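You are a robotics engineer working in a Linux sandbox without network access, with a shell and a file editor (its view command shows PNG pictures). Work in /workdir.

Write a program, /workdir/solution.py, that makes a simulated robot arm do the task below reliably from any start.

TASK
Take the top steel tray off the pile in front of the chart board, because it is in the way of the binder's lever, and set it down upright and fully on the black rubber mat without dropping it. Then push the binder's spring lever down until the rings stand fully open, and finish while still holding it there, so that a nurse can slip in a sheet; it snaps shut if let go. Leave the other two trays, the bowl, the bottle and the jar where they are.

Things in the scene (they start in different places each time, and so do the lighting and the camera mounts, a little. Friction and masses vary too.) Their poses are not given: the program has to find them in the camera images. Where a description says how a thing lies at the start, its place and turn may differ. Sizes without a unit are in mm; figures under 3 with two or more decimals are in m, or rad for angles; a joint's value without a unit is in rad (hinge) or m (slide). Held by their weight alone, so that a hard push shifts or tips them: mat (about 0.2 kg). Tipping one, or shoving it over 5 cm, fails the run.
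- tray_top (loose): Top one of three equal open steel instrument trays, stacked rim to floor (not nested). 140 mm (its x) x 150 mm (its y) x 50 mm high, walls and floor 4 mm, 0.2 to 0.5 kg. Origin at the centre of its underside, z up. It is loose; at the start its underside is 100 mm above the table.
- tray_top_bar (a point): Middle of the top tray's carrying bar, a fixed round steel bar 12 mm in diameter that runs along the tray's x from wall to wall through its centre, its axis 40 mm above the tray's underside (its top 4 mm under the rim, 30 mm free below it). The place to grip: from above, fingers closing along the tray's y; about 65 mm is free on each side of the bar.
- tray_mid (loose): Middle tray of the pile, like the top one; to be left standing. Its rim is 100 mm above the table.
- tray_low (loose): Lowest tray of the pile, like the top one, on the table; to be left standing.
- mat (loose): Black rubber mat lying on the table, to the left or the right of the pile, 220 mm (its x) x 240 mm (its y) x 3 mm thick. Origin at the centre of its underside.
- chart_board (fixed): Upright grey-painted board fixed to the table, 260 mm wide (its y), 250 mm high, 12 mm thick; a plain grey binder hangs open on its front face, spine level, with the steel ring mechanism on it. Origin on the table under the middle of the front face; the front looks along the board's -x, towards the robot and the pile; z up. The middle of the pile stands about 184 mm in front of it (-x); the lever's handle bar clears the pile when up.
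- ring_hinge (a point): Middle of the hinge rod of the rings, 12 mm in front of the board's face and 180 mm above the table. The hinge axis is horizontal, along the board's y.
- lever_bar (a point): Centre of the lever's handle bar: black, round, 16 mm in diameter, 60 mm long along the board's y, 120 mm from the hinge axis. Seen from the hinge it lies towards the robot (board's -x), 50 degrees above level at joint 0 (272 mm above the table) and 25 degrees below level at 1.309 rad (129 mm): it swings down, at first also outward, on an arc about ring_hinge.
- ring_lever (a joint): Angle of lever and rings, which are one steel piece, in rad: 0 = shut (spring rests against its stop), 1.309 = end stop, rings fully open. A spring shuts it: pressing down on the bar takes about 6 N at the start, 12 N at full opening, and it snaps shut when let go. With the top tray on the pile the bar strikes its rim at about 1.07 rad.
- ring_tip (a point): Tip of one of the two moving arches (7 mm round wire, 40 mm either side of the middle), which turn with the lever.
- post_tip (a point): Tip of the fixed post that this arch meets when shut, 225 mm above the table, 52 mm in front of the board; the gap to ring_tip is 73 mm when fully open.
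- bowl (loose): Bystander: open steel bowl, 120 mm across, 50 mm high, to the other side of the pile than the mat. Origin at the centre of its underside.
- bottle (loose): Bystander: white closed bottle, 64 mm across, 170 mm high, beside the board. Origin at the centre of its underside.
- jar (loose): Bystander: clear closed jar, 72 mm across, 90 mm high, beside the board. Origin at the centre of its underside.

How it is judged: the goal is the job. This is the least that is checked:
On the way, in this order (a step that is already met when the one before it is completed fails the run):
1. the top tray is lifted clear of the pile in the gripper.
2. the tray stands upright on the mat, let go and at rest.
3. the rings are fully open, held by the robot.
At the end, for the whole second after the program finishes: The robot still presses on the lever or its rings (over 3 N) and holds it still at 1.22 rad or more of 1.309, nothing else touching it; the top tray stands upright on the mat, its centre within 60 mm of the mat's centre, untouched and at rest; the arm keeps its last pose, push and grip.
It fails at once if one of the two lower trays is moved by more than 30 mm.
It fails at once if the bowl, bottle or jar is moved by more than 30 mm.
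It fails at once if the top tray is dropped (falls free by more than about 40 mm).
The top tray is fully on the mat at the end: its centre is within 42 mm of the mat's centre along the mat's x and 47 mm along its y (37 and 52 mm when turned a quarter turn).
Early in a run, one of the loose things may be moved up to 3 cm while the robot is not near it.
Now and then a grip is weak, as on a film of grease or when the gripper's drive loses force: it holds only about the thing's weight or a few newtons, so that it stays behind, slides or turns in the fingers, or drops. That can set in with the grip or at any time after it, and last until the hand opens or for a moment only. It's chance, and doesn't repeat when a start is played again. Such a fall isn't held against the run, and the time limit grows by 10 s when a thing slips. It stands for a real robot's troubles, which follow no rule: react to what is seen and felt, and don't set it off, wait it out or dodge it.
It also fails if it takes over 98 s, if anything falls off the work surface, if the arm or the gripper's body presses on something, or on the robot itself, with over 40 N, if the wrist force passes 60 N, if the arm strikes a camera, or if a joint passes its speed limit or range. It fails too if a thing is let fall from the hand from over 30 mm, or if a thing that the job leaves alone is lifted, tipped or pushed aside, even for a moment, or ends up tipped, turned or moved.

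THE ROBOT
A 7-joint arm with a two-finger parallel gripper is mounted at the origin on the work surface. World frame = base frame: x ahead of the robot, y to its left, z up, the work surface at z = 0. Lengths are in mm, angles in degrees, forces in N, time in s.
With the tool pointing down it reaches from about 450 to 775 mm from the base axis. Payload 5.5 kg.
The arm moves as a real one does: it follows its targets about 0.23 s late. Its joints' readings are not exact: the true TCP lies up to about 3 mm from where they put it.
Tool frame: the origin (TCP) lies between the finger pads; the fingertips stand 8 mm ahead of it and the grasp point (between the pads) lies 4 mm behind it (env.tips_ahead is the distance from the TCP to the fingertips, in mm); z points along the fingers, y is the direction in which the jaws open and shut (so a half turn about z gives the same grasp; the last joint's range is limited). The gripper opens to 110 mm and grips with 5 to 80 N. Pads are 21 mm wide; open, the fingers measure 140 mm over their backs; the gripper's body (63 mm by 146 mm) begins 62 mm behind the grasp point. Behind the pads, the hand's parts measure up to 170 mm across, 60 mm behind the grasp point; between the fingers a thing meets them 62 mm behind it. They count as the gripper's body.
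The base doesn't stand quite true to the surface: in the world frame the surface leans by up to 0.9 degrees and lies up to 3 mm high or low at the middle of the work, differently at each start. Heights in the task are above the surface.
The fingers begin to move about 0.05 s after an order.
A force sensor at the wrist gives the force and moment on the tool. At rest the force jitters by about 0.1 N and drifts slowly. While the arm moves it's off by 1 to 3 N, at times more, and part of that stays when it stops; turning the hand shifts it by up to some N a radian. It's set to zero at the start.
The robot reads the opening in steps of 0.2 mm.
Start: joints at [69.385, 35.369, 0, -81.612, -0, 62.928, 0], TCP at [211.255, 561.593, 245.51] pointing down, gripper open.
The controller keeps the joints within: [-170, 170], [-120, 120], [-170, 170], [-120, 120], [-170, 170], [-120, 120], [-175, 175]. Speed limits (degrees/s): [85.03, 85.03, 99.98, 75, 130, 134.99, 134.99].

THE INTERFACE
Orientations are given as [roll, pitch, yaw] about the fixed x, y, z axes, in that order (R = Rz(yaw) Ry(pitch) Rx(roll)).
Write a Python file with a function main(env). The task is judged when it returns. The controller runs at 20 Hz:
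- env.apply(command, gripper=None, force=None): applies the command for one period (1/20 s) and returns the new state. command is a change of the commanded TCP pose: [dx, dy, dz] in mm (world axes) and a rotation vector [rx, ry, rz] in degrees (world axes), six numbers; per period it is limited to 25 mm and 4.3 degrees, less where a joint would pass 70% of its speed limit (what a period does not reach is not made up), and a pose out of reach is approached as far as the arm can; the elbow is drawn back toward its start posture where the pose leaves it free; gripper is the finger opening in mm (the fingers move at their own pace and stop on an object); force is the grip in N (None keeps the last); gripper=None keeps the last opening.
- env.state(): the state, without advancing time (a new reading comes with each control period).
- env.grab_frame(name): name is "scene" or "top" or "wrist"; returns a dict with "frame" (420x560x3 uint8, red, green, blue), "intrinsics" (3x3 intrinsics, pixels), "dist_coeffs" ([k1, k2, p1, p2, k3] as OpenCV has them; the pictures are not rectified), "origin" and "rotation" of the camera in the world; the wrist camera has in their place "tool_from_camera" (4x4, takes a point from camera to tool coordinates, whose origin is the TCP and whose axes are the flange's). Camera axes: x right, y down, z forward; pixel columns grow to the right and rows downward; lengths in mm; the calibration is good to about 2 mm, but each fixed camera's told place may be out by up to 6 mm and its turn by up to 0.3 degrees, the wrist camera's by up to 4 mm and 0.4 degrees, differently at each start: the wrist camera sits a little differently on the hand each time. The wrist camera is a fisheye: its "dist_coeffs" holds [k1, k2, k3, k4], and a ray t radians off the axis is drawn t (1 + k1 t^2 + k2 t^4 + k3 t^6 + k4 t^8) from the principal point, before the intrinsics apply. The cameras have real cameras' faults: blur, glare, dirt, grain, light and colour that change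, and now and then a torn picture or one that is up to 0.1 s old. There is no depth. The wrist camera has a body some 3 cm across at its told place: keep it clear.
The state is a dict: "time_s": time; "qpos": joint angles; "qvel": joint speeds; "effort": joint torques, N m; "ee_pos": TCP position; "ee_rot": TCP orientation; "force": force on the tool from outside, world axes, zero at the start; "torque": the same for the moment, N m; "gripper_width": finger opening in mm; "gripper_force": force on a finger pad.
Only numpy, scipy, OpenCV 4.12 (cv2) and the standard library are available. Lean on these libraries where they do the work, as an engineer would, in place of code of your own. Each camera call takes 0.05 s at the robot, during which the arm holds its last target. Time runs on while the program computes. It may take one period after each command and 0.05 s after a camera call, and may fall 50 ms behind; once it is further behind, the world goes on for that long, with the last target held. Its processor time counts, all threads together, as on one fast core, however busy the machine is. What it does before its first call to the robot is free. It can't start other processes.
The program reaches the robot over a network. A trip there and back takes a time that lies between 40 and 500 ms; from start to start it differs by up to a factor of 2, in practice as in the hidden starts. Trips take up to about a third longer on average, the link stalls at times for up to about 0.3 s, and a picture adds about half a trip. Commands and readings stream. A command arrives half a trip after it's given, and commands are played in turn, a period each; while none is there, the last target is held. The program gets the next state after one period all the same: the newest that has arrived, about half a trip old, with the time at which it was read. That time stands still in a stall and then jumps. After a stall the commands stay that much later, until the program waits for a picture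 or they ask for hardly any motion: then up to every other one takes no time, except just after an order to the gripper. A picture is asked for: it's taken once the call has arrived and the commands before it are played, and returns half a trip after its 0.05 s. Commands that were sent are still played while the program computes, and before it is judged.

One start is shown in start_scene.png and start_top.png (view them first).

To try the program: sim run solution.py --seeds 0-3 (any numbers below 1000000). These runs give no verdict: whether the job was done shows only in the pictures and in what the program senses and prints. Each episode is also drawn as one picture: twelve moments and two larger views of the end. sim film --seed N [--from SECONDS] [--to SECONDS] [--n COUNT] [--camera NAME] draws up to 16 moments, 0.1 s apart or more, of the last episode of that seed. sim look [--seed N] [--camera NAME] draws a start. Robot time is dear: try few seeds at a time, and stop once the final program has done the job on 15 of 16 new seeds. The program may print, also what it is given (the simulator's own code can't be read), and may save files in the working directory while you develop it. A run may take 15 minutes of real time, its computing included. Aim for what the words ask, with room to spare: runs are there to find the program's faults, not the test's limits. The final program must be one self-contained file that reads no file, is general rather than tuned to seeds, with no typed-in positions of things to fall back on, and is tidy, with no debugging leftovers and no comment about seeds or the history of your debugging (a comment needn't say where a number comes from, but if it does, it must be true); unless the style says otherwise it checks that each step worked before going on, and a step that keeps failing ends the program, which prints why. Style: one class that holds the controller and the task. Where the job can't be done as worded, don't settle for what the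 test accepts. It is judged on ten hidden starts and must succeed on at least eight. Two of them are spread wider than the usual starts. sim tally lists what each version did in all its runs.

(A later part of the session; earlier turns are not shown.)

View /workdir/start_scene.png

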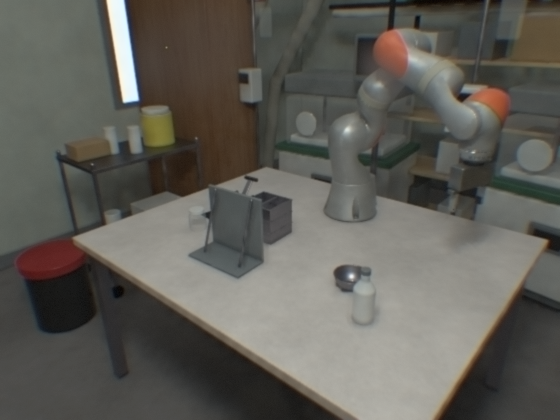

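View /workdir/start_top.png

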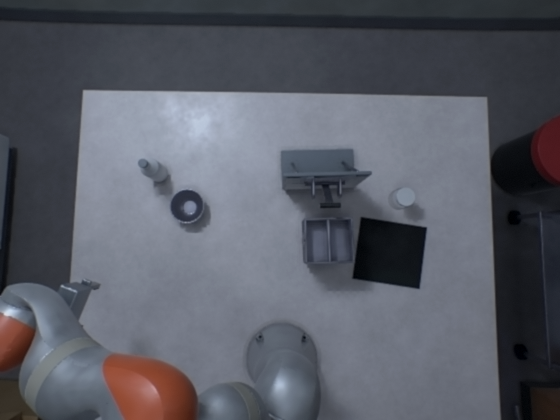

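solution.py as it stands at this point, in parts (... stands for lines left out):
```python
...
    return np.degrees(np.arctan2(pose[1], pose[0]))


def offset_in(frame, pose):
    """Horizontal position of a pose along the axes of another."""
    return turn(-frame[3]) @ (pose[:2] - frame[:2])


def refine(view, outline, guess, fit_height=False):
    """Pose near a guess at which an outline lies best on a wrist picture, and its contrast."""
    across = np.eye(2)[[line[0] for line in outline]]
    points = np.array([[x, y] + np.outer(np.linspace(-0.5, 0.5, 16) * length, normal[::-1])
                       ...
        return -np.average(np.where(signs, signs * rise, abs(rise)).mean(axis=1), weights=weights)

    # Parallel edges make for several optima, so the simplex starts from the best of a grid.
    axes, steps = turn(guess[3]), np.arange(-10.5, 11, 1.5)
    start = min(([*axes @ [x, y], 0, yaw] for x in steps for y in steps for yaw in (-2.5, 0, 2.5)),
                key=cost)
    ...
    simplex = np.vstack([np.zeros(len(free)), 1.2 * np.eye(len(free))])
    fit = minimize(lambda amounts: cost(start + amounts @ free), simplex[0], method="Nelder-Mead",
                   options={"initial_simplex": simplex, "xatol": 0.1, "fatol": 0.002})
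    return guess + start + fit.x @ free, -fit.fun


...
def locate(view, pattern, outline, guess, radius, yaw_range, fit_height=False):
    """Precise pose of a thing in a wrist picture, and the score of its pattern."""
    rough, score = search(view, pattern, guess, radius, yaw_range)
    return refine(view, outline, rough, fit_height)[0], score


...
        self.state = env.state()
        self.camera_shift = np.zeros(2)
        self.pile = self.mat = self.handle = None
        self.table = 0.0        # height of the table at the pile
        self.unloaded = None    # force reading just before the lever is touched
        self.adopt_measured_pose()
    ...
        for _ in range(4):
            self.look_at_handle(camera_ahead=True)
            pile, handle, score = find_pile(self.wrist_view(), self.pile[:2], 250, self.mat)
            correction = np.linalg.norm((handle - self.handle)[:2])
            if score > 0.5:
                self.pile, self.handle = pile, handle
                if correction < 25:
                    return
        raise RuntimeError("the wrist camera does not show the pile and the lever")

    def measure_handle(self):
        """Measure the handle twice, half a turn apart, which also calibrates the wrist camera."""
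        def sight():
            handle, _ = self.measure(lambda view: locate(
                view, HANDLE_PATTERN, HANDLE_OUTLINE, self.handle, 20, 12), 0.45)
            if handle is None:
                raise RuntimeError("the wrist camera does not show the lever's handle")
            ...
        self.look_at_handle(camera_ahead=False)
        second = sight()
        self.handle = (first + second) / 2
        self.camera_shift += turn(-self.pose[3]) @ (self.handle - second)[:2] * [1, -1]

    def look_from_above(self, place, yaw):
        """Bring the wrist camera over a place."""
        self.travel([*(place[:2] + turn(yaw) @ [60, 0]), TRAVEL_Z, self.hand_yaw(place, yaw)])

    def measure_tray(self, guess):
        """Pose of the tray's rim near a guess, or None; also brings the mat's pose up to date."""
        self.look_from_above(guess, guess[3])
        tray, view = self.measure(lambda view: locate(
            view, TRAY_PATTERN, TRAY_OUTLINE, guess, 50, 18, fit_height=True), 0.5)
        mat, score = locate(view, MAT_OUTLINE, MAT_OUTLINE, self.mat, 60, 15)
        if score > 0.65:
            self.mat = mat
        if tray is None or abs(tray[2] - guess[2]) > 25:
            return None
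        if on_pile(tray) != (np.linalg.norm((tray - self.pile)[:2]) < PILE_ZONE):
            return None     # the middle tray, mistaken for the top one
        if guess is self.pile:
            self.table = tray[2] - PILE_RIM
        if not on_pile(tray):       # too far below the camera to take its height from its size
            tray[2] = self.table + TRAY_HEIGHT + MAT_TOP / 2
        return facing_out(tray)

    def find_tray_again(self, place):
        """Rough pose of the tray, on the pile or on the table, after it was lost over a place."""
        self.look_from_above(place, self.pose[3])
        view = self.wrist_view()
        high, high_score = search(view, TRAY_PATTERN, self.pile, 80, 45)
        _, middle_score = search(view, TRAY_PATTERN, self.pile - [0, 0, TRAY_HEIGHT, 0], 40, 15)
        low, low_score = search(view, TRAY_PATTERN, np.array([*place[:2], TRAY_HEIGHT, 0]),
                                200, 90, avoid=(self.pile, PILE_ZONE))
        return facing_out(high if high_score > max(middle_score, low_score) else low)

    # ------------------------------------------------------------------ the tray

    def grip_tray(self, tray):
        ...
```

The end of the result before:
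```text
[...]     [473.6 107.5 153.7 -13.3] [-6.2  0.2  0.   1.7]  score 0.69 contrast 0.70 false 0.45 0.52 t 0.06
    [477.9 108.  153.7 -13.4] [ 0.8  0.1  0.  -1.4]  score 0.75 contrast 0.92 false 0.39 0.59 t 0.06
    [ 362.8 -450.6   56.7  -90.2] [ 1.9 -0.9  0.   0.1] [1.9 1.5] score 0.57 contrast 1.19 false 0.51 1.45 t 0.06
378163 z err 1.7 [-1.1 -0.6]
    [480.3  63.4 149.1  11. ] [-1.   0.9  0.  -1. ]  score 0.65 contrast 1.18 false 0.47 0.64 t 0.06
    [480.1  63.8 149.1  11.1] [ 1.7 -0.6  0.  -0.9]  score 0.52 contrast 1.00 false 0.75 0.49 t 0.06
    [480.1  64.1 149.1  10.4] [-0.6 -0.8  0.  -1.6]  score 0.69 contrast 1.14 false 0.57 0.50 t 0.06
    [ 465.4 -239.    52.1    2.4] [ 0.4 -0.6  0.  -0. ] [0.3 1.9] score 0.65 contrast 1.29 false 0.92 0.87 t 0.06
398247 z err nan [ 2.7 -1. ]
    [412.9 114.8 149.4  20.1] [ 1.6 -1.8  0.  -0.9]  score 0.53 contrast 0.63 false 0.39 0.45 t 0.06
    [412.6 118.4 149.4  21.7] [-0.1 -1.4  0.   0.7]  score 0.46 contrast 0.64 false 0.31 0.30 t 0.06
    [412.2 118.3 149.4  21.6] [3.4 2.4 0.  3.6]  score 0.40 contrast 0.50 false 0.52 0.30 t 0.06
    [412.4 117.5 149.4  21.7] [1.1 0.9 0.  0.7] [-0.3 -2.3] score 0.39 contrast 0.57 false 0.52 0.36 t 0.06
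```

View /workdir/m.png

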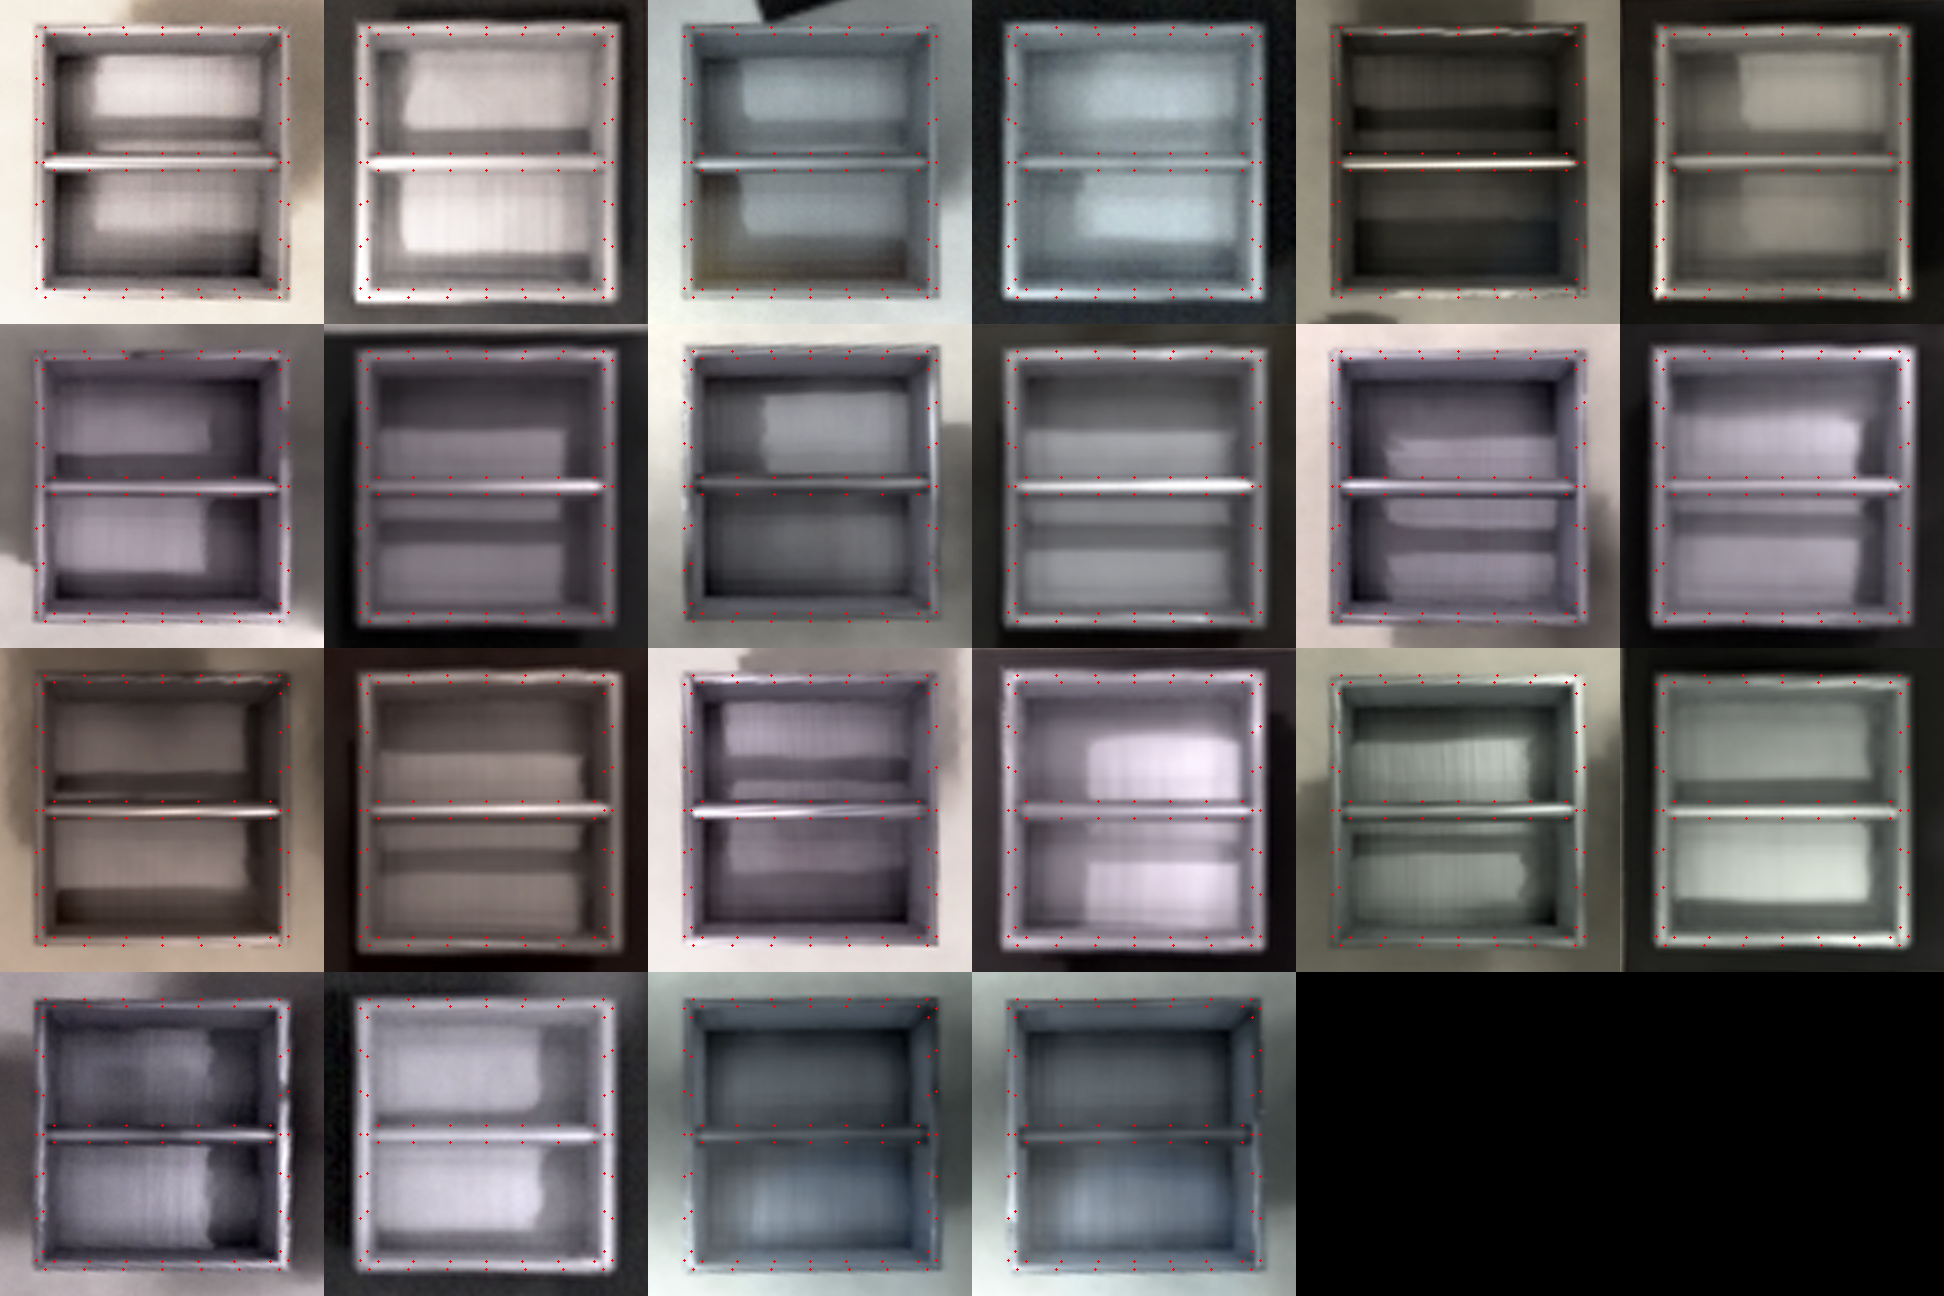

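```bash
cd /workdir; python3 - <<'E'
s=open('solution.py').read()
def rep(a,b):
    global s
    assert a in s,a
    s=s.replace(a,b)
rep("lies best on a wrist picture, and its contrast.","lies best on the edges in a wrist picture.")
rep("return guess + start + fit.x @ free, -fit.fun","return guess + start + fit.x @ free")
rep("refine(view, outline, rough, fit_height)[0], score","refine(view, outline, rough, fit_height), score")
rep("np.arange(-10.5, 11, 1.5)","np.arange(-15, 15.1, 1.5)")
rep("self.handle, 20, 12), 0.45)","self.handle, 20, 12, fit_height=True), 0.4)")
rep('''        """Measure the handle twice, half a turn apart, which also calibrates the wrist camera."""
''','''        """Measure the handle twice, half a turn apart.

        The difference is the error in the wrist camera's mount, and the handle's apparent
        size gives the height of the table.
        """
''')
rep('''        self.camera_shift += turn''','''        self.table = np.clip(self.handle[2] - HANDLE_HEIGHT, -7, 7)
        self.camera_shift += turn''')
rep("height of the table at the pile","height of the table near the board")
a=s.index('    def measure_tray('); b=s.index('    # ------------------------------------------------------------------ the tray')
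s=s[:a]+'''    def measure_tray(self, guess):
        """Pose of the tray's rim near a guess, or None; also brings the mat's pose up to date."""
        level = self.table + (PILE_RIM if on_pile(guess) else TRAY_HEIGHT + MAT_TOP / 2)
        guess = np.array([*guess[:2], level, guess[3]])
        self.look_from_above(guess, guess[3])
        tray, view = self.measure(lambda view: locate(
            view, TRAY_PATTERN, TRAY_OUTLINE, guess, 45, 18), 0.3)
        self.mat[2] = self.table + MAT_TOP
        mat, score = locate(view, MAT_OUTLINE, MAT_OUTLINE, self.mat, 60, 15)
        if score > 0.65:
            self.mat = mat
        if tray is None or on_pile(tray) != (distance(tray, self.pile) < PILE_ZONE):
            return None
        return facing_out(tray)

    def find_tray_again(self, place):
        """Rough pose of the tray, on the pile or on the table, after it was lost over a place."""
        self.look_from_above(place, self.pose[3])
        view = self.wrist_view()
        high, high_score = search(view, TRAY_PATTERN, self.pile, 70, 45)
        _, middle_score = search(view, TRAY_PATTERN, self.pile - [0, 0, TRAY_HEIGHT, 0], 40, 15)
        low, low_score = search(view, TRAY_PATTERN, np.array([*place[:2], TRAY_HEIGHT, 0]),
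                                200, 90, avoid=(self.pile, PILE_ZONE))
        if distance(place, self.pile) < 45:     # lost right over the pile, it is likely still there
            high_score += 0.12
        return facing_out(high if high_score > max(middle_score, low_score) else low)

'''+s[b:]
rep('''def offset_in(''','''def distance(one, other):
    """Horizontal distance between two poses."""
    return np.linalg.norm(one[:2] - other[:2])


def offset_in(''')
rep("correction = np.linalg.norm((handle - self.handle)[:2])","correction = distance(handle, self.handle)")
rep("            if score > 0.5:\n                self.pile","            if score > 0.45:\n                self.pile")
open('solution.py','w').write(s)
E
cat solution.py tail.py > dev.py; for s in 58 41 88; do sim run dev.py --seeds $s & done; wait; cat solution.py
```

```text
seed 88: ran (57.82 s, 2.62 s of it while the program computed)
  peaks (forces smoothed over 0.04 s; joint_speed as a share of its limit): {'wrist_N': 20.04, 'joint_speed': 0.59}
  printed:
    0.0 adopt_measured_pose None w110.4 [0. 0. 0.]
    0.0 survey None [435.3 -46.  150.   24. ] [511.2  -1.3 272.   24. ] [ 368.3 -344.     3.   -21. ] [0. 0.]
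    5.7 confirm_pile None [433.9 -49.2 150.   21. ] [510.6  -6.8 272.   24. ] [ 368.3 -344.     3.   -21. ] [0. 0.]
    10.7 measure_handle None [433.9 -49.2 150.   21. ] [510.   -2.5 274.5  22.8] [ 368.3 -344.     3.   -21. ] [2.3 1.1]
    13.0 measure_tray [432.6 -47.  152.5  21.9] [ 386.  -344.1    5.5  -21. ]
    18.4 grip_tray True w11.2 [-0.9  0.4  1.2]
    20.1 lift_tray True w11.2 [-0.3  0.6 -3.8]
    22.6 carry_tray True w11.2 [-0.3  0.5 -3.8]
    29.4 set_tray_down None w11.6 [-0.6  1.1  1.9]
    33.1 measure_tray [ 386.7 -342.3   54.   -21.1] [ 390.1 -351.     5.5  -20.9]
    43.4 touch_handle 288.185979347513 w26.0 [-0.1  1.1  2.6]
    Lever held 143.6 mm down (stroke 142.6 mm) with 20 N.
    56.3 press_lever True w26.0 [-12.1  -2.5  16.2]
    Done: the tray is on the mat and the rings are held open.
    tag 390084
seed 88 drawn, picture: /workdir/pics/film_18_88.png
1 run
seed 41: ran (59.83 s, 2.58 s of it while the program computed)
  peaks (forces smoothed over 0.04 s; joint_speed as a share of its limit): {'wrist_N': 20.38, 'joint_speed': 0.57}
  printed:
    0.0 adopt_measured_pose None w110.4 [0. 0. 0.]
    0.0 survey None [472.1 -66.  150.   21. ] [550.6 -32.7 272.   18. ] [ 360.  -357.5    3.     0. ] [0. 0.]
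    5.9 confirm_pile None [478.6 -68.9 150.   21. ] [559.4 -34.8 272.   18. ] [ 360.  -357.5    3.     0. ] [0. 0.]
    11.3 measure_handle None [478.6 -68.9 150.   21. ] [560.5 -34.4 278.5  19.5] [ 360.  -357.5    3.     0. ] [2.5 1.1]
    13.9 measure_tray [479.7 -69.1 156.5  20.1] [ 382.4 -361.7    9.5    0.8]
    19.8 grip_tray True w11.2 [ 0.1 -0.4  1.3]
    21.7 lift_tray True w11.2 [ 0.1 -0.4 -4.6]
    24.5 carry_tray True w11.2 [ 0.1 -0.2 -5. ]
    30.2 set_tray_down None w11.6 [-1.2  1.   4.9]
    34.1 measure_tray [ 381.9 -359.9   58.     0.5] [ 386.  -366.5    9.5    1.3]
    45.4 touch_handle 290.6274492217747 w26.0 [ 0.6 -0.5  2.2]
    Lever held 143.3 mm down (stroke 142.6 mm) with 20 N.
    58.2 press_lever True w26.0 [-10.4  -4.2  16.9]
    Done: the tray is on the mat and the rings are held open.
    tag 372264
seed 41 drawn, picture: /workdir/pics/film_19_41.png
1 run
seed 58: ran (71.05 s, 3.21 s of it while the program computed)
  peaks (forces smoothed over 0.04 s; joint_speed as a share of its limit): {'wrist_N': 22.13, 'joint_speed': 0.56}
  printed:
    0.0 adopt_measured_pose None w110.4 [0. 0. 0.]
    0.0 survey None [412.  111.7 150.   21. ] [497.8 158.2 272.   24. ] [423.4 465.    3.   12. ] [0. 0.]
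    5.6 confirm_pile None [413.9 120.5 150.   21. ] [498.6 163.7 272.   24. ] [423.4 465.    3.   12. ] [0. 0.]
    11.1 measure_handle None [413.9 120.5 150.   21. ] [492.9 161.3 271.5  22.6] [423.4 465.    3.   12. ] [ 2.8 -1.1]
    13.8 measure_tray [412.  118.5 149.5  21.3] [425.4 454.9   2.5  10.3]
    20.6 grip_tray True w11.2 [0.2 2.3 0.7]
    21.5 lift_tray False w5.4 [-0.9  1.9 -1.4]
    The tray is not in the fingers; looking for it.
    24.1 find_tray_again [405.7 128.1 150.   21. ] w110.0 [-0.   2.   0.2]
    26.2 measure_tray [410.4 119.9 149.5  20.8] [425.8 454.5   2.5  10.1]
    32.2 grip_tray True w11.2 [0.2 2.1 0.8]
    34.2 lift_tray True w11.2 [ 0.2  2.  -3.3]
    37.1 carry_tray True w11.2 [-1.2  1.6 -3.1]
    42.9 set_tray_down None w11.6 [-1.3  0.7 -1.5]
    46.8 measure_tray [423.1 456.3  51.  100.5] [419.3 453.9   2.5  10.3]
    56.8 touch_handle 286.89425783374895 w26.0 [1.  2.4 2.6]
    Lever held 143.4 mm down (stroke 142.6 mm) with 22 N.
    69.4 press_lever True w26.0 [-11.9  -2.1  18.1]
    Done: the tray is on the mat and the rings are held open.
    tag 398247
seed 58 drawn, picture: /workdir/pics/film_20_58.png
1 run
"""Move the top tray of the pile onto the mat, then hold the binder's lever fully down.

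The overhead camera finds the things roughly and the wrist camera measures them;
heights of contact are found by touch.  Units are mm, degrees, N and s.  The pose of a
thing, and of the hand (which always points down), is the array [x, y, z, yaw].
"""
from types import SimpleNamespace

import cv2
import numpy as np
from scipy.ndimage import map_coordinates
from scipy.optimize import minimize
from scipy.spatial.transform import Rotation

PERIOD = 0.05

# Sizes of the things.
TRAY_HALF_SIZE = 70.0, 75.0
MAT_HALF_SIZE = 110.0, 120.0
TRAY_HEIGHT = 50.0
PILE_RIM = 150.0
MAT_TOP = 3.0
BAR_BELOW_RIM = 10.0
BAR_DIAMETER = 12.0
LEVER_LENGTH = 120.0
LEVER_SHUT, LEVER_OPEN = 50.0, -25.0    # elevation of the handle, seen from the hinge
HANDLE_HEIGHT = 272.0
HANDLE_RADIUS = 8.0
PILE_TO_HANDLE = 95.0
PILE_ZONE = 115.0       # a tray this near the pile's middle cannot be standing on the table

# How the hand works.
TRAVEL_Z = 320.0        # the fingertips pass over the lever
CARRY_Z = 230.0         # the carried tray passes over the bottle
REACH = 415.0, 750.0    # distances from the base axis that the hand keeps to
GRIP_DEPTH = 14.0       # fingertips below the axis of the tray's bar
GRIP_FORCE = 30.0
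LANDING_GRIP_FORCE = 8.0
GRIP_OPENING = 50.0
LEVER_OPENING = 26.0    # the fingertips straddle the lever's arm
FULL_OPENING = 110.0
BUMP_FORCE = 12.0
MAT_MARGIN = 12.0       # least distance from the tray's corners to the mat's edges
LEVER_LEAST_LOAD = 5.0  # below this the fingers are not holding the open lever

# A shape is a list of straight lines in the thing's own frame:
# (axis across the line, centre x, centre y, length, look, weight).
# "bright" and "dark" are thin stripes; "up" and "down" are steps in brightness along the
# axis, "step" is either.  Patterns serve to find a thing, outlines to measure it.
X, Y = 0, 1
TRAY_INNER_EDGES = [(X, 66, 0, 130, "up", 1), (X, -66, 0, 130, "down", 1),
                    (Y, 0, 71, 120, "up", 1), (Y, 0, -71, 120, "down", 1)]
TRAY_OUTER_EDGES = [(X, 70, 0, 140, "step", 1), (X, -70, 0, 140, "step", 1),
                    (Y, 0, 75, 130, "step", 1), (Y, 0, -75, 130, "step", 1)]
TRAY_OUTLINE = TRAY_INNER_EDGES + TRAY_OUTER_EDGES + [
    (Y, 0, 4.5, 120, "down", 0.7), (Y, 0, -4.5, 120, "up", 0.7)]
TRAY_PATTERN = TRAY_INNER_EDGES + [
    (X, 68, 0, 140, "bright", 1.4), (X, -68, 0, 140, "bright", 1.4),
    (Y, 0, 73, 130, "bright", 1.4), (Y, 0, -73, 130, "bright", 1.4),
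    (Y, 0, 0, 125, "bright", 2.8), (Y, 0, 6, 120, "down", 1), (Y, 0, -6, 120, "up", 1)]
HANDLE_OUTLINE = [(X, 8, 0, 54, "up", 1), (X, -8, 0, 54, "down", 1),
                  (Y, 0, 30, 12, "up", 0.7), (Y, 0, -30, 12, "down", 0.7)]
HANDLE_PATTERN = HANDLE_OUTLINE + [
    (X, 0, 0, 56, "dark", 2), (Y, 25, 9, 30, "up", 0.5), (Y, 25, -9, 30, "down", 0.5)]
MAT_OUTLINE = [(X, 110, 0, 230, "up", 1), (X, -110, 0, 230, "down", 1),
               (Y, 0, 120, 210, "up", 1), (Y, 0, -120, 210, "down", 1)]
# Order of the derivative that responds to each look, and the response that counts in full.
LOOKS = {"bright": (2, -0.12), "dark": (2, 0.5), "up": (1, 0.5), "down": (1, -0.5)}
CELL = 2.5      # mm per cell of a search grid


def turn(yaw):
    """Plane rotation matrix."""
    c, s = np.cos(np.radians(yaw)), np.sin(np.radians(yaw))
    return np.array([[c, -s], [s, c]])


def bearing(pose):
    """Direction of a pose from the base axis."""
    return np.degrees(np.arctan2(pose[1], pose[0]))


def distance(one, other):
    """Horizontal distance between two poses."""
    return np.linalg.norm(one[:2] - other[:2])


def offset_in(frame, pose):
    """Horizontal position of a pose along the axes of another."""
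    return turn(-frame[3]) @ (pose[:2] - frame[:2])


def on_pile(tray):
    """Whether a tray's rim is at the height of the pile's top rather than near the table."""
    return tray[2] > PILE_RIM - TRAY_HEIGHT


def facing_out(tray):
    """The tray's pose with its x axis pointing away from the robot; it looks alike both ways."""
    return np.array([*tray[:3], bearing(tray) + (tray[3] - bearing(tray) + 90) % 180 - 90])


def make_view(shot, state=None, camera_shift=(0.0, 0.0)):
    """Log-brightness picture with its camera; a wrist shot needs the arm's state."""
    gray = cv2.cvtColor(shot["frame"], cv2.COLOR_RGB2GRAY).astype(np.float32)
    view = SimpleNamespace(image=np.log(gray + 12), K=np.array(shot["intrinsics"], float),
                           D=np.array(shot["dist_coeffs"], float))
    if "tool_from_camera" in shot:
        mount = np.array(shot["tool_from_camera"])
        tool = Rotation.from_euler("xyz", state["ee_rot"], degrees=True).as_matrix()
        view.lens, view.R = cv2.fisheye, tool @ mount[:3, :3]
        view.origin = state["ee_pos"] + tool @ (mount[:3, 3] + [*camera_shift, 0])
    else:
        view.lens, view.origin = cv2, np.array(shot["origin"], float)
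        view.R = Rotation.from_euler("xyz", shot["rotation"], degrees=True).as_matrix()
    return view


def plan_image(view, centre, half):
    """The picture resampled on a level grid of 2 * half + 1 cells a side about a point."""
    corner = np.asarray(centre[:3]) - [half * CELL, half * CELL, 0] - view.origin
    camera_from_grid = view.R.T @ np.column_stack([[CELL, 0, 0], [0, CELL, 0], corner])
    maps = view.lens.initUndistortRectifyMap(view.K, view.D, np.linalg.inv(camera_from_grid),
                                             np.eye(3), (2 * half + 1,) * 2, cv2.CV_32FC1)
    plan = cv2.remap(view.image, *maps, cv2.INTER_LINEAR, borderMode=cv2.BORDER_REPLICATE)
    return cv2.GaussianBlur(plan, (0, 0), 1.0)


def shifted(grid, x, y):
    """Grid whose cells hold the values found (x, y) mm further on."""
    return cv2.warpAffine(grid, np.float32([[1, 0, -x / CELL], [0, 1, -y / CELL]]), grid.shape)


def match_scores(view, shape, centre, radius, yaws):
    """Match (at most 1) of a shape at every yaw and cell; each grid is turned by its yaw."""
    inner = int(radius / CELL)
    margin = int(max(max(abs(x), abs(y)) for _, x, y, *_ in shape) / CELL) + 4
    half = inner + margin
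    plan = plan_image(view, centre, half)
    total_weight = sum(line[-1] for line in shape)
    scores = []
    for yaw in yaws:
        turned = cv2.warpAffine(plan, cv2.getRotationMatrix2D((half, half), float(yaw), 1),
                                plan.shape, borderMode=cv2.BORDER_REPLICATE)
        score = np.zeros_like(plan)
        for axis, x, y, length, look, weight in shape:
            order, full = LOOKS[look]
            response = cv2.Sobel(turned, cv2.CV_32F, order * (axis == X), order * (axis == Y),
                                 scale=1 / full)
            cells = int(length / CELL) | 1
            along = cv2.blur(np.clip(response, -1, 1), (1, cells) if axis == X else (cells, 1))
            score += weight / total_weight * shifted(along, x, y)
        scores.append(score[margin:-margin, margin:-margin])
    return np.array(scores)


def best_match(scores, centre, yaws, avoid=None):
    """Pose and value of the highest score, outside the zone `avoid` = (pose, radius) if given."""
    middle = scores.shape[1] // 2
    if avoid:
        for grid, yaw in zip(scores, yaws):
            cell = turn(-yaw) @ (avoid[0][:2] - centre[:2]) / CELL + middle
            cv2.circle(grid, cell.round().astype(int).tolist(), int(avoid[1] / CELL), 0, cv2.FILLED)
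    k, row, column = np.unravel_index(scores.argmax(), scores.shape)
    step = turn(yaws[k]) @ ((np.array([column, row]) - middle) * CELL)
    return np.array([*(centre[:2] + step), centre[2], yaws[k]]), float(scores.max())


def search(view, shape, guess, radius, yaw_range, avoid=None):
    """Best pose and score of a shape around a guess, at the guess's height."""
    yaws = guess[3] + np.arange(-yaw_range, yaw_range + 1, 3.0)
    return best_match(match_scores(view, shape, guess, radius, yaws), guess, yaws, avoid)


def refine(view, outline, guess, fit_height=False):
    """Pose near a guess at which an outline lies best on the edges in a wrist picture."""
    across = np.eye(2)[[line[0] for line in outline]]
    points = np.array([[x, y] + np.outer(np.linspace(-0.5, 0.5, 16) * length, normal[::-1])
                       for (_, x, y, length, *_), normal in zip(outline, across)])
    sides = (points + np.array([1.2, -1.2])[:, None, None, None] * across[:, None]).reshape(-1, 2)
    signs = np.array([{"up": 1, "down": -1, "step": 0}[line[4]] for line in outline])[:, None]
    weights = [line[5] for line in outline]
    image = cv2.GaussianBlur(view.image, (0, 0), 0.6)

    def cost(change):
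        pose = guess + change
        flat = sides @ turn(pose[3]).T + pose[:2]
        rays = (np.column_stack([flat, np.full(len(flat), pose[2])]) - view.origin) @ view.R
        pixels = cv2.fisheye.distortPoints((rays[:, :2] / rays[:, 2:])[None], view.K, view.D)[0]
        values = map_coordinates(image, pixels.T[::-1], order=1, mode="nearest")
        rise = np.arcsinh(np.subtract(*values.reshape(2, len(outline), -1)) / 0.1)
        return -np.average(np.where(signs, signs * rise, abs(rise)).mean(axis=1), weights=weights)

    # Parallel edges make for several optima, so the simplex starts from the best of a grid.
    axes, steps = turn(guess[3]), np.arange(-15, 15.1, 1.5)
    start = min(([*axes @ [x, y], 0, yaw] for x in steps for y in steps for yaw in (-2.5, 0, 2.5)),
                key=cost)
    free = np.diag([1.0, 1.0, 2.0, 0.7])[[0, 1, 2, 3] if fit_height else [0, 1, 3]]
    simplex = np.vstack([np.zeros(len(free)), 1.2 * np.eye(len(free))])
    fit = minimize(lambda amounts: cost(start + amounts @ free), simplex[0], method="Nelder-Mead",
                   options={"initial_simplex": simplex, "xatol": 0.1, "fatol": 0.002})
    return guess + start + fit.x @ free


def find_pile(view, centre, radius, mat):
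    """Top tray, lever handle and their joint score; the handle tells the pile from lookalikes."""
    yaws = np.arange(-90.0, 90.0, 3.0)
    at_rim, at_handle = np.array([*centre, PILE_RIM]), np.array([*centre, HANDLE_HEIGHT])
    trays = match_scores(view, TRAY_PATTERN, at_rim, radius, yaws)
    handles = match_scores(view, HANDLE_PATTERN, at_handle, radius, yaws)
    slack = np.ones((27, 21))
    handles = np.array([shifted(cv2.dilate(grid, slack), PILE_TO_HANDLE, 0) for grid in handles])
    tray, score = best_match((trays + handles) / 2, at_rim, yaws, avoid=(mat, 160))
    ahead = tray[:2] + turn(tray[3]) @ [PILE_TO_HANDLE, 0]
    handle, _ = search(view, HANDLE_PATTERN, np.array([*ahead, HANDLE_HEIGHT, tray[3]]), 35, 12)
    return tray, handle, score


def locate(view, pattern, outline, guess, radius, yaw_range, fit_height=False):
    """Precise pose of a thing in a wrist picture, and the score of its pattern."""
    rough, score = search(view, pattern, guess, radius, yaw_range)
    return refine(view, outline, rough, fit_height), score


class TrayAndLever:
    """The arm's controller and the task it carries out."""
< truncated lines 292-387 >
... + every * np.arange(-8, 9)
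        allowed = np.clip(options, bearing(place) + margin, bearing(place) + 360 - margin)
        cost = abs(allowed - self.pose[3]) + (200 if exact else 20) * abs(allowed - options)
        return allowed[cost.argmin()]

    def pushed_up(self, force):
        """A test for the upward force on the tool having risen by `force` from now."""
        baseline = self.hold(0.15)[2]
        return lambda: self.state["force"][2] - baseline > force

    def set_fingers(self, opening, force=None):
        """Order an opening and wait until the fingers stand still."""
        before = self.state["gripper_width"]
        self.step(self.pose, gripper=opening, force=force)
        readings = {}
        for _ in range(60):
            self.step(self.pose)
            readings[self.state["time_s"]] = self.state["gripper_width"]
            recent = list(readings.values())[-4:]
            under_way = abs(recent[-1] - before) > 3 or abs(recent[-1] - opening) < 3
            if under_way and len(recent) == 4 and np.ptp(recent) < 0.5:
                break

    def tray_lost(self):
        """Whether the fingers are not closed on the tray's bar."""
        return abs(self.state["gripper_width"] - BAR_DIAMETER) > 5

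    # ------------------------------------------------------------------ seeing

    def wrist_view(self):
        return make_view(self.env.grab_frame("wrist"), self.state, self.camera_shift)

    def measure(self, finder, least_score):
        """Mean pose from two wrist pictures that agree, and the last view; None if none do."""
        found = []
        for _ in range(4):
            view = self.wrist_view()
            pose, score = finder(view)
            if score < least_score:
                continue
            for other in found:
                if np.all(abs(pose - other) < [2, 2, 5, 2]):
                    return (pose + other) / 2, view
            found.append(pose)
        return None, view

    def survey(self):
        """Find mat, pile and lever handle roughly in the overhead picture."""
        middle = np.array([np.mean(REACH) - 50, 0.0])
        for _ in range(4):
            view = make_view(self.env.grab_frame("top"))
            self.mat, mat_score = search(view, MAT_OUTLINE, np.array([*middle, MAT_TOP, 0]), 600, 90)
            self.pile, self.handle, pile_score = find_pile(view, middle, 380, self.mat)
            if mat_score > 0.6 and pile_score > 0.4:
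                return
        raise RuntimeError("the overhead camera does not show the pile and the mat")

    def look_at_handle(self, camera_ahead):
        """Bring the wrist camera over the handle, on the board's side of the hand or the robot's."""
        along, yaw = (-105, self.pile[3] + 180) if camera_ahead else (55, self.pile[3])
        place = self.handle[:2] + turn(self.handle[3]) @ [along, 0]
        self.travel([*place, TRAVEL_Z, self.hand_yaw(self.pile, yaw)])

    def confirm_pile(self):
        """Find pile and handle afresh with the wrist camera, ending with it over the handle."""
        for _ in range(4):
            self.look_at_handle(camera_ahead=True)
            pile, handle, score = find_pile(self.wrist_view(), self.pile[:2], 250, self.mat)
            correction = distance(handle, self.handle)
            if score > 0.45:
                self.pile, self.handle = pile, handle
                if correction < 25:
                    return
        raise RuntimeError("the wrist camera does not show the pile and the lever")

    def measure_handle(self):
        """Measure the handle twice, half a turn apart.

        The difference is the error in the wrist camera's mount, and the handle's apparent
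        size gives the height of the table.
        """
        def sight():
            handle, _ = self.measure(lambda view: locate(
                view, HANDLE_PATTERN, HANDLE_OUTLINE, self.handle, 20, 12, fit_height=True), 0.4)
            if handle is None:
                raise RuntimeError("the wrist camera does not show the lever's handle")
            return handle

        first = sight()
        self.look_at_handle(camera_ahead=False)
        second = sight()
        self.handle = (first + second) / 2
        self.table = np.clip(self.handle[2] - HANDLE_HEIGHT, -7, 7)
        self.camera_shift += turn(-self.pose[3]) @ (self.handle - second)[:2] * [1, -1]

    def look_from_above(self, place, yaw):
        """Bring the wrist camera over a place."""
        self.travel([*(place[:2] + turn(yaw) @ [60, 0]), TRAVEL_Z, self.hand_yaw(place, yaw)])

    def measure_tray(self, guess):
        """Pose of the tray's rim near a guess, or None; also brings the mat's pose up to date."""
        level = self.table + (PILE_RIM if on_pile(guess) else TRAY_HEIGHT + MAT_TOP / 2)
        guess = np.array([*guess[:2], level, guess[3]])
        self.look_from_above(guess, guess[3])
        tray, view = self.measure(lambda view: locate(
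            view, TRAY_PATTERN, TRAY_OUTLINE, guess, 45, 18), 0.3)
        self.mat[2] = self.table + MAT_TOP
        mat, score = locate(view, MAT_OUTLINE, MAT_OUTLINE, self.mat, 60, 15)
        if score > 0.65:
            self.mat = mat
        if tray is None or on_pile(tray) != (distance(tray, self.pile) < PILE_ZONE):
            return None
        return facing_out(tray)

    def find_tray_again(self, place):
        """Rough pose of the tray, on the pile or on the table, after it was lost over a place."""
        self.look_from_above(place, self.pose[3])
        view = self.wrist_view()
        high, high_score = search(view, TRAY_PATTERN, self.pile, 70, 45)
        _, middle_score = search(view, TRAY_PATTERN, self.pile - [0, 0, TRAY_HEIGHT, 0], 40, 15)
        low, low_score = search(view, TRAY_PATTERN, np.array([*place[:2], TRAY_HEIGHT, 0]),
                                200, 90, avoid=(self.pile, PILE_ZONE))
        if distance(place, self.pile) < 45:     # lost right over the pile, it is likely still there
            high_score += 0.12
        return facing_out(high if high_score > max(middle_score, low_score) else low)

    # ------------------------------------------------------------------ the tray

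    def grip_tray(self, tray):
        """Close on the tray's bar, the wrist camera away from the lever; False if that fails."""
        z = tray[2] - BAR_BELOW_RIM - GRIP_DEPTH + self.env.tips_ahead
        grip = np.array([*tray[:2], z, self.hand_yaw(tray, tray[3], margin=0.5, exact=True)])
        self.step(self.pose, gripper=GRIP_OPENING)
        self.move([*grip[:2], TRAVEL_Z, grip[3]], grip + [0, 0, 35, 0])
        if not self.move(grip, speed=60.0, stop=self.pushed_up(BUMP_FORCE)):
            return False
        self.set_fingers(0, GRIP_FORCE)
        return not self.tray_lost()

    def lift_tray(self, from_pile):
        """Raise the tray to carrying height; False if it is lost."""
        raised = self.at_height(CARRY_Z)
        if from_pile:       # a tray that stands too near the rings is drawn back as it rises
            too_near = max(offset_in(self.handle, self.pose)[0] + PILE_TO_HANDLE - 10, 0)
            raised[:2] -= turn(self.handle[3]) @ [too_near, 0]
        return self.move(self.pose + [0, 0, 20, 0], raised, speed=150.0, stop=self.tray_lost)

    def carry_tray(self):
        """Bring the tray over the mat, square to its edges; False if it is lost."""
        goal = self.within_reach([*self.mat[:2], CARRY_Z, 0])
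        goal[3] = self.hand_yaw(goal, self.mat[3], every=90.0, margin=10.0, exact=True)
        # Come no nearer to the board until the lever is passed.
        board_axes = turn(self.handle[3])
        forward, sideways = board_axes.T @ (goal - self.pose)[:2]
        share = min(150 / max(abs(sideways), 1), 0.7)
        via = self.within_reach(self.pose + [*board_axes @ [min(forward, 0), sideways] * share, 0, 0])
        via[3] = np.clip(self.pose[3] + np.clip(goal[3] - self.pose[3], -20, 20),
                         bearing(via) + 5, bearing(via) + 355)
        return self.move(via, goal, speed=220.0, stop=self.tray_lost)

    def set_tray_down(self, surface):
        """Lower the tray until the surface below, at about the given height, bears it.

        The arm is stiff and its readings come late, so the grip is eased first: on landing
        the bar slides up between the pads, which limits the force.
        """
        z = surface + TRAY_HEIGHT - BAR_BELOW_RIM - GRIP_DEPTH + self.env.tips_ahead
        bumped = self.pushed_up(6.0)
        if not self.follow([self.at_height(z + 26)], 200.0, self.tray_lost):
            return
        self.hold(0.3)
        self.step(self.pose, gripper=0, force=LANDING_GRIP_FORCE)
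        if self.move(self.at_height(z + 12), speed=40.0, stop=lambda: self.tray_lost() or bumped()):
            landed = self.pushed_up(1.5)
            self.follow([self.at_height(z - 12)], 5.0, lambda: self.tray_lost() or landed(),
                        ease=False)

    def well_on_mat(self, tray):
        """Whether all four corners of the tray lie well inside the mat's edges."""
        extent = abs(offset_in(self.mat, tray)) + abs(turn(tray[3] - self.mat[3])) @ TRAY_HALF_SIZE
        return np.all(extent < np.subtract(MAT_HALF_SIZE, MAT_MARGIN))

    def pick_and_place(self, tray):
        """One try at bringing the tray onto the mat; returns where it should then be."""
        surface = self.table + MAT_TOP
        if self.grip_tray(tray) and self.lift_tray(on_pile(tray)):
            if self.state["gripper_force"] < 0.7 * GRIP_FORCE:
                print("The grip has weakened; putting the tray back.")
                surface = tray[2] - TRAY_HEIGHT
                self.set_tray_down(surface)
            elif self.carry_tray():
                self.set_tray_down(surface)
        lost, place = self.tray_lost(), self.state["ee_pos"]
        self.set_fingers(GRIP_OPENING)
        self.follow([self.at_height(max(self.pose[2], CARRY_Z))], 250.0)
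        self.step(self.pose, gripper=FULL_OPENING)
        if lost:
            print("The tray is not in the fingers; looking for it.")
            return self.find_tray_again(place)
        return np.array([*place[:2], surface + TRAY_HEIGHT, self.pose[3]])

    def move_tray(self):
        """Bring the top tray onto the mat, picking it up again if it slips or lands badly."""
        guess = self.pile
        for _ in range(6):
            tray = self.measure_tray(guess)
            if tray is None:
                guess = self.find_tray_again(guess)
            elif not on_pile(tray) and self.well_on_mat(tray):
                return
            else:
                guess = self.pick_and_place(tray)
        raise RuntimeError("the tray could not be found upright and brought onto the mat")

    # ------------------------------------------------------------------ the lever

    def touch_handle(self):
        """Bring the fingertips onto the handle; returns the hand's height there, or None."""
        outward = turn(self.handle[3]) @ [-1, 0]
        slant = np.array([*0.65 * outward, -1, 0])      # partly the way the handle will go
        z = self.table + HANDLE_HEIGHT + HANDLE_RADIUS + self.env.tips_ahead
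        touch = np.array([*self.handle[:2] - 3.5 * outward, z,
                          self.hand_yaw(self.handle, self.handle[3], margin=3.0)])
        above = touch - 9 * slant
        self.step(self.pose, gripper=LEVER_OPENING)
        self.move(self.at_height(TRAVEL_Z), [*above[:2], TRAVEL_Z, above[3]], above)
        self.unloaded = self.hold(0.4)
        free_heights = [self.pose[2]]

        def touching():
            if self.load() > 1.8:
                return True
            free_heights.append(self.state["ee_pos"][2])
            return False

        missed = self.follow([touch + 11 * slant], 2.4, touching, ease=False)
        return None if missed else free_heights[-1]

    def lever_path(self, touch_z, depths):
        """Hand poses that hold the handle down by the given depths.

        While the lever is steep the fingertips run ahead of the handle's rolling surface,
        so that friction helps and cannot lock the lever; later they return to its middle.
        """
        shut = np.radians(LEVER_SHUT)
        elevation = np.arcsin(np.sin(shut) - np.asarray(depths) / LEVER_LENGTH)
        outward = turn(self.handle[3]) @ [-1, 0]
        swing = LEVER_LENGTH * (np.cos(elevation) - np.cos(shut))
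        lead_now = (self.pose - self.handle)[:2] @ outward - swing[0]
        lead = np.interp(np.degrees(elevation), [-10, 20, LEVER_SHUT], [0, lead_now + 7, lead_now])
        return np.array([[*self.handle[:2] + out * outward, touch_z - depth, self.pose[3]]
                         for out, depth in zip(swing + lead, depths)])

    def load(self):
        """Size of the force that the lever puts on the hand."""
        return np.linalg.norm(self.state["force"] - self.unloaded)

    def press_lever(self):
        """Push the handle along its arc until the end stop is felt; False if that fails."""
        touch_z = self.touch_handle()
        if touch_z is None:
            return False
        stroke = LEVER_LENGTH * (np.sin(np.radians(LEVER_SHUT)) - np.sin(np.radians(LEVER_OPEN)))
        path = self.lever_path(touch_z, np.linspace(touch_z - self.pose[2], stroke - 2.5, 60))
        if not self.follow(path, 45.0, lambda: self.load() > 40):
            return False
        self.arrive(tolerance=1.2)
        self.hold(0.5)
        if self.load() < LEVER_LEAST_LOAD:
            return False
        # Creep: the stop is hard, and the arm goes on for about a second before it is felt.
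        if self.load() < 25 and self.follow(self.lever_path(touch_z, [stroke + 6]), 0.6,
                                            self.pushed_up(2.5), ease=False):
            return False
        self.hold(1.2)
        depth = touch_z - self.state["ee_pos"][2]
        print(f"Lever held {depth:.1f} mm down (stroke {stroke:.1f} mm) with {self.load():.0f} N.")
        return self.load() > LEVER_LEAST_LOAD

    def open_rings(self):
        """Press the lever fully down and keep it there, starting afresh if a try fails."""
        for attempt in range(3):
            if attempt:
                self.set_fingers(FULL_OPENING)
                self.look_at_handle(camera_ahead=True)
                self.measure_handle()
            if self.press_lever():
                return
            print("The lever is not held at its stop; letting go.")
            self.move(self.at_height(TRAVEL_Z), speed=120.0)
        raise RuntimeError("the lever could not be pressed to its end stop")

    def run(self):
        self.survey()
        self.confirm_pile()
        self.measure_handle()
        self.move_tray()
        self.open_rings()
        print("Done: the tray is on the mat and the rings are held open.")


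def main(env):
    try:
        TrayAndLever(env).run()
    except RuntimeError as error:
        print(f"Stopped: {error}.")
```

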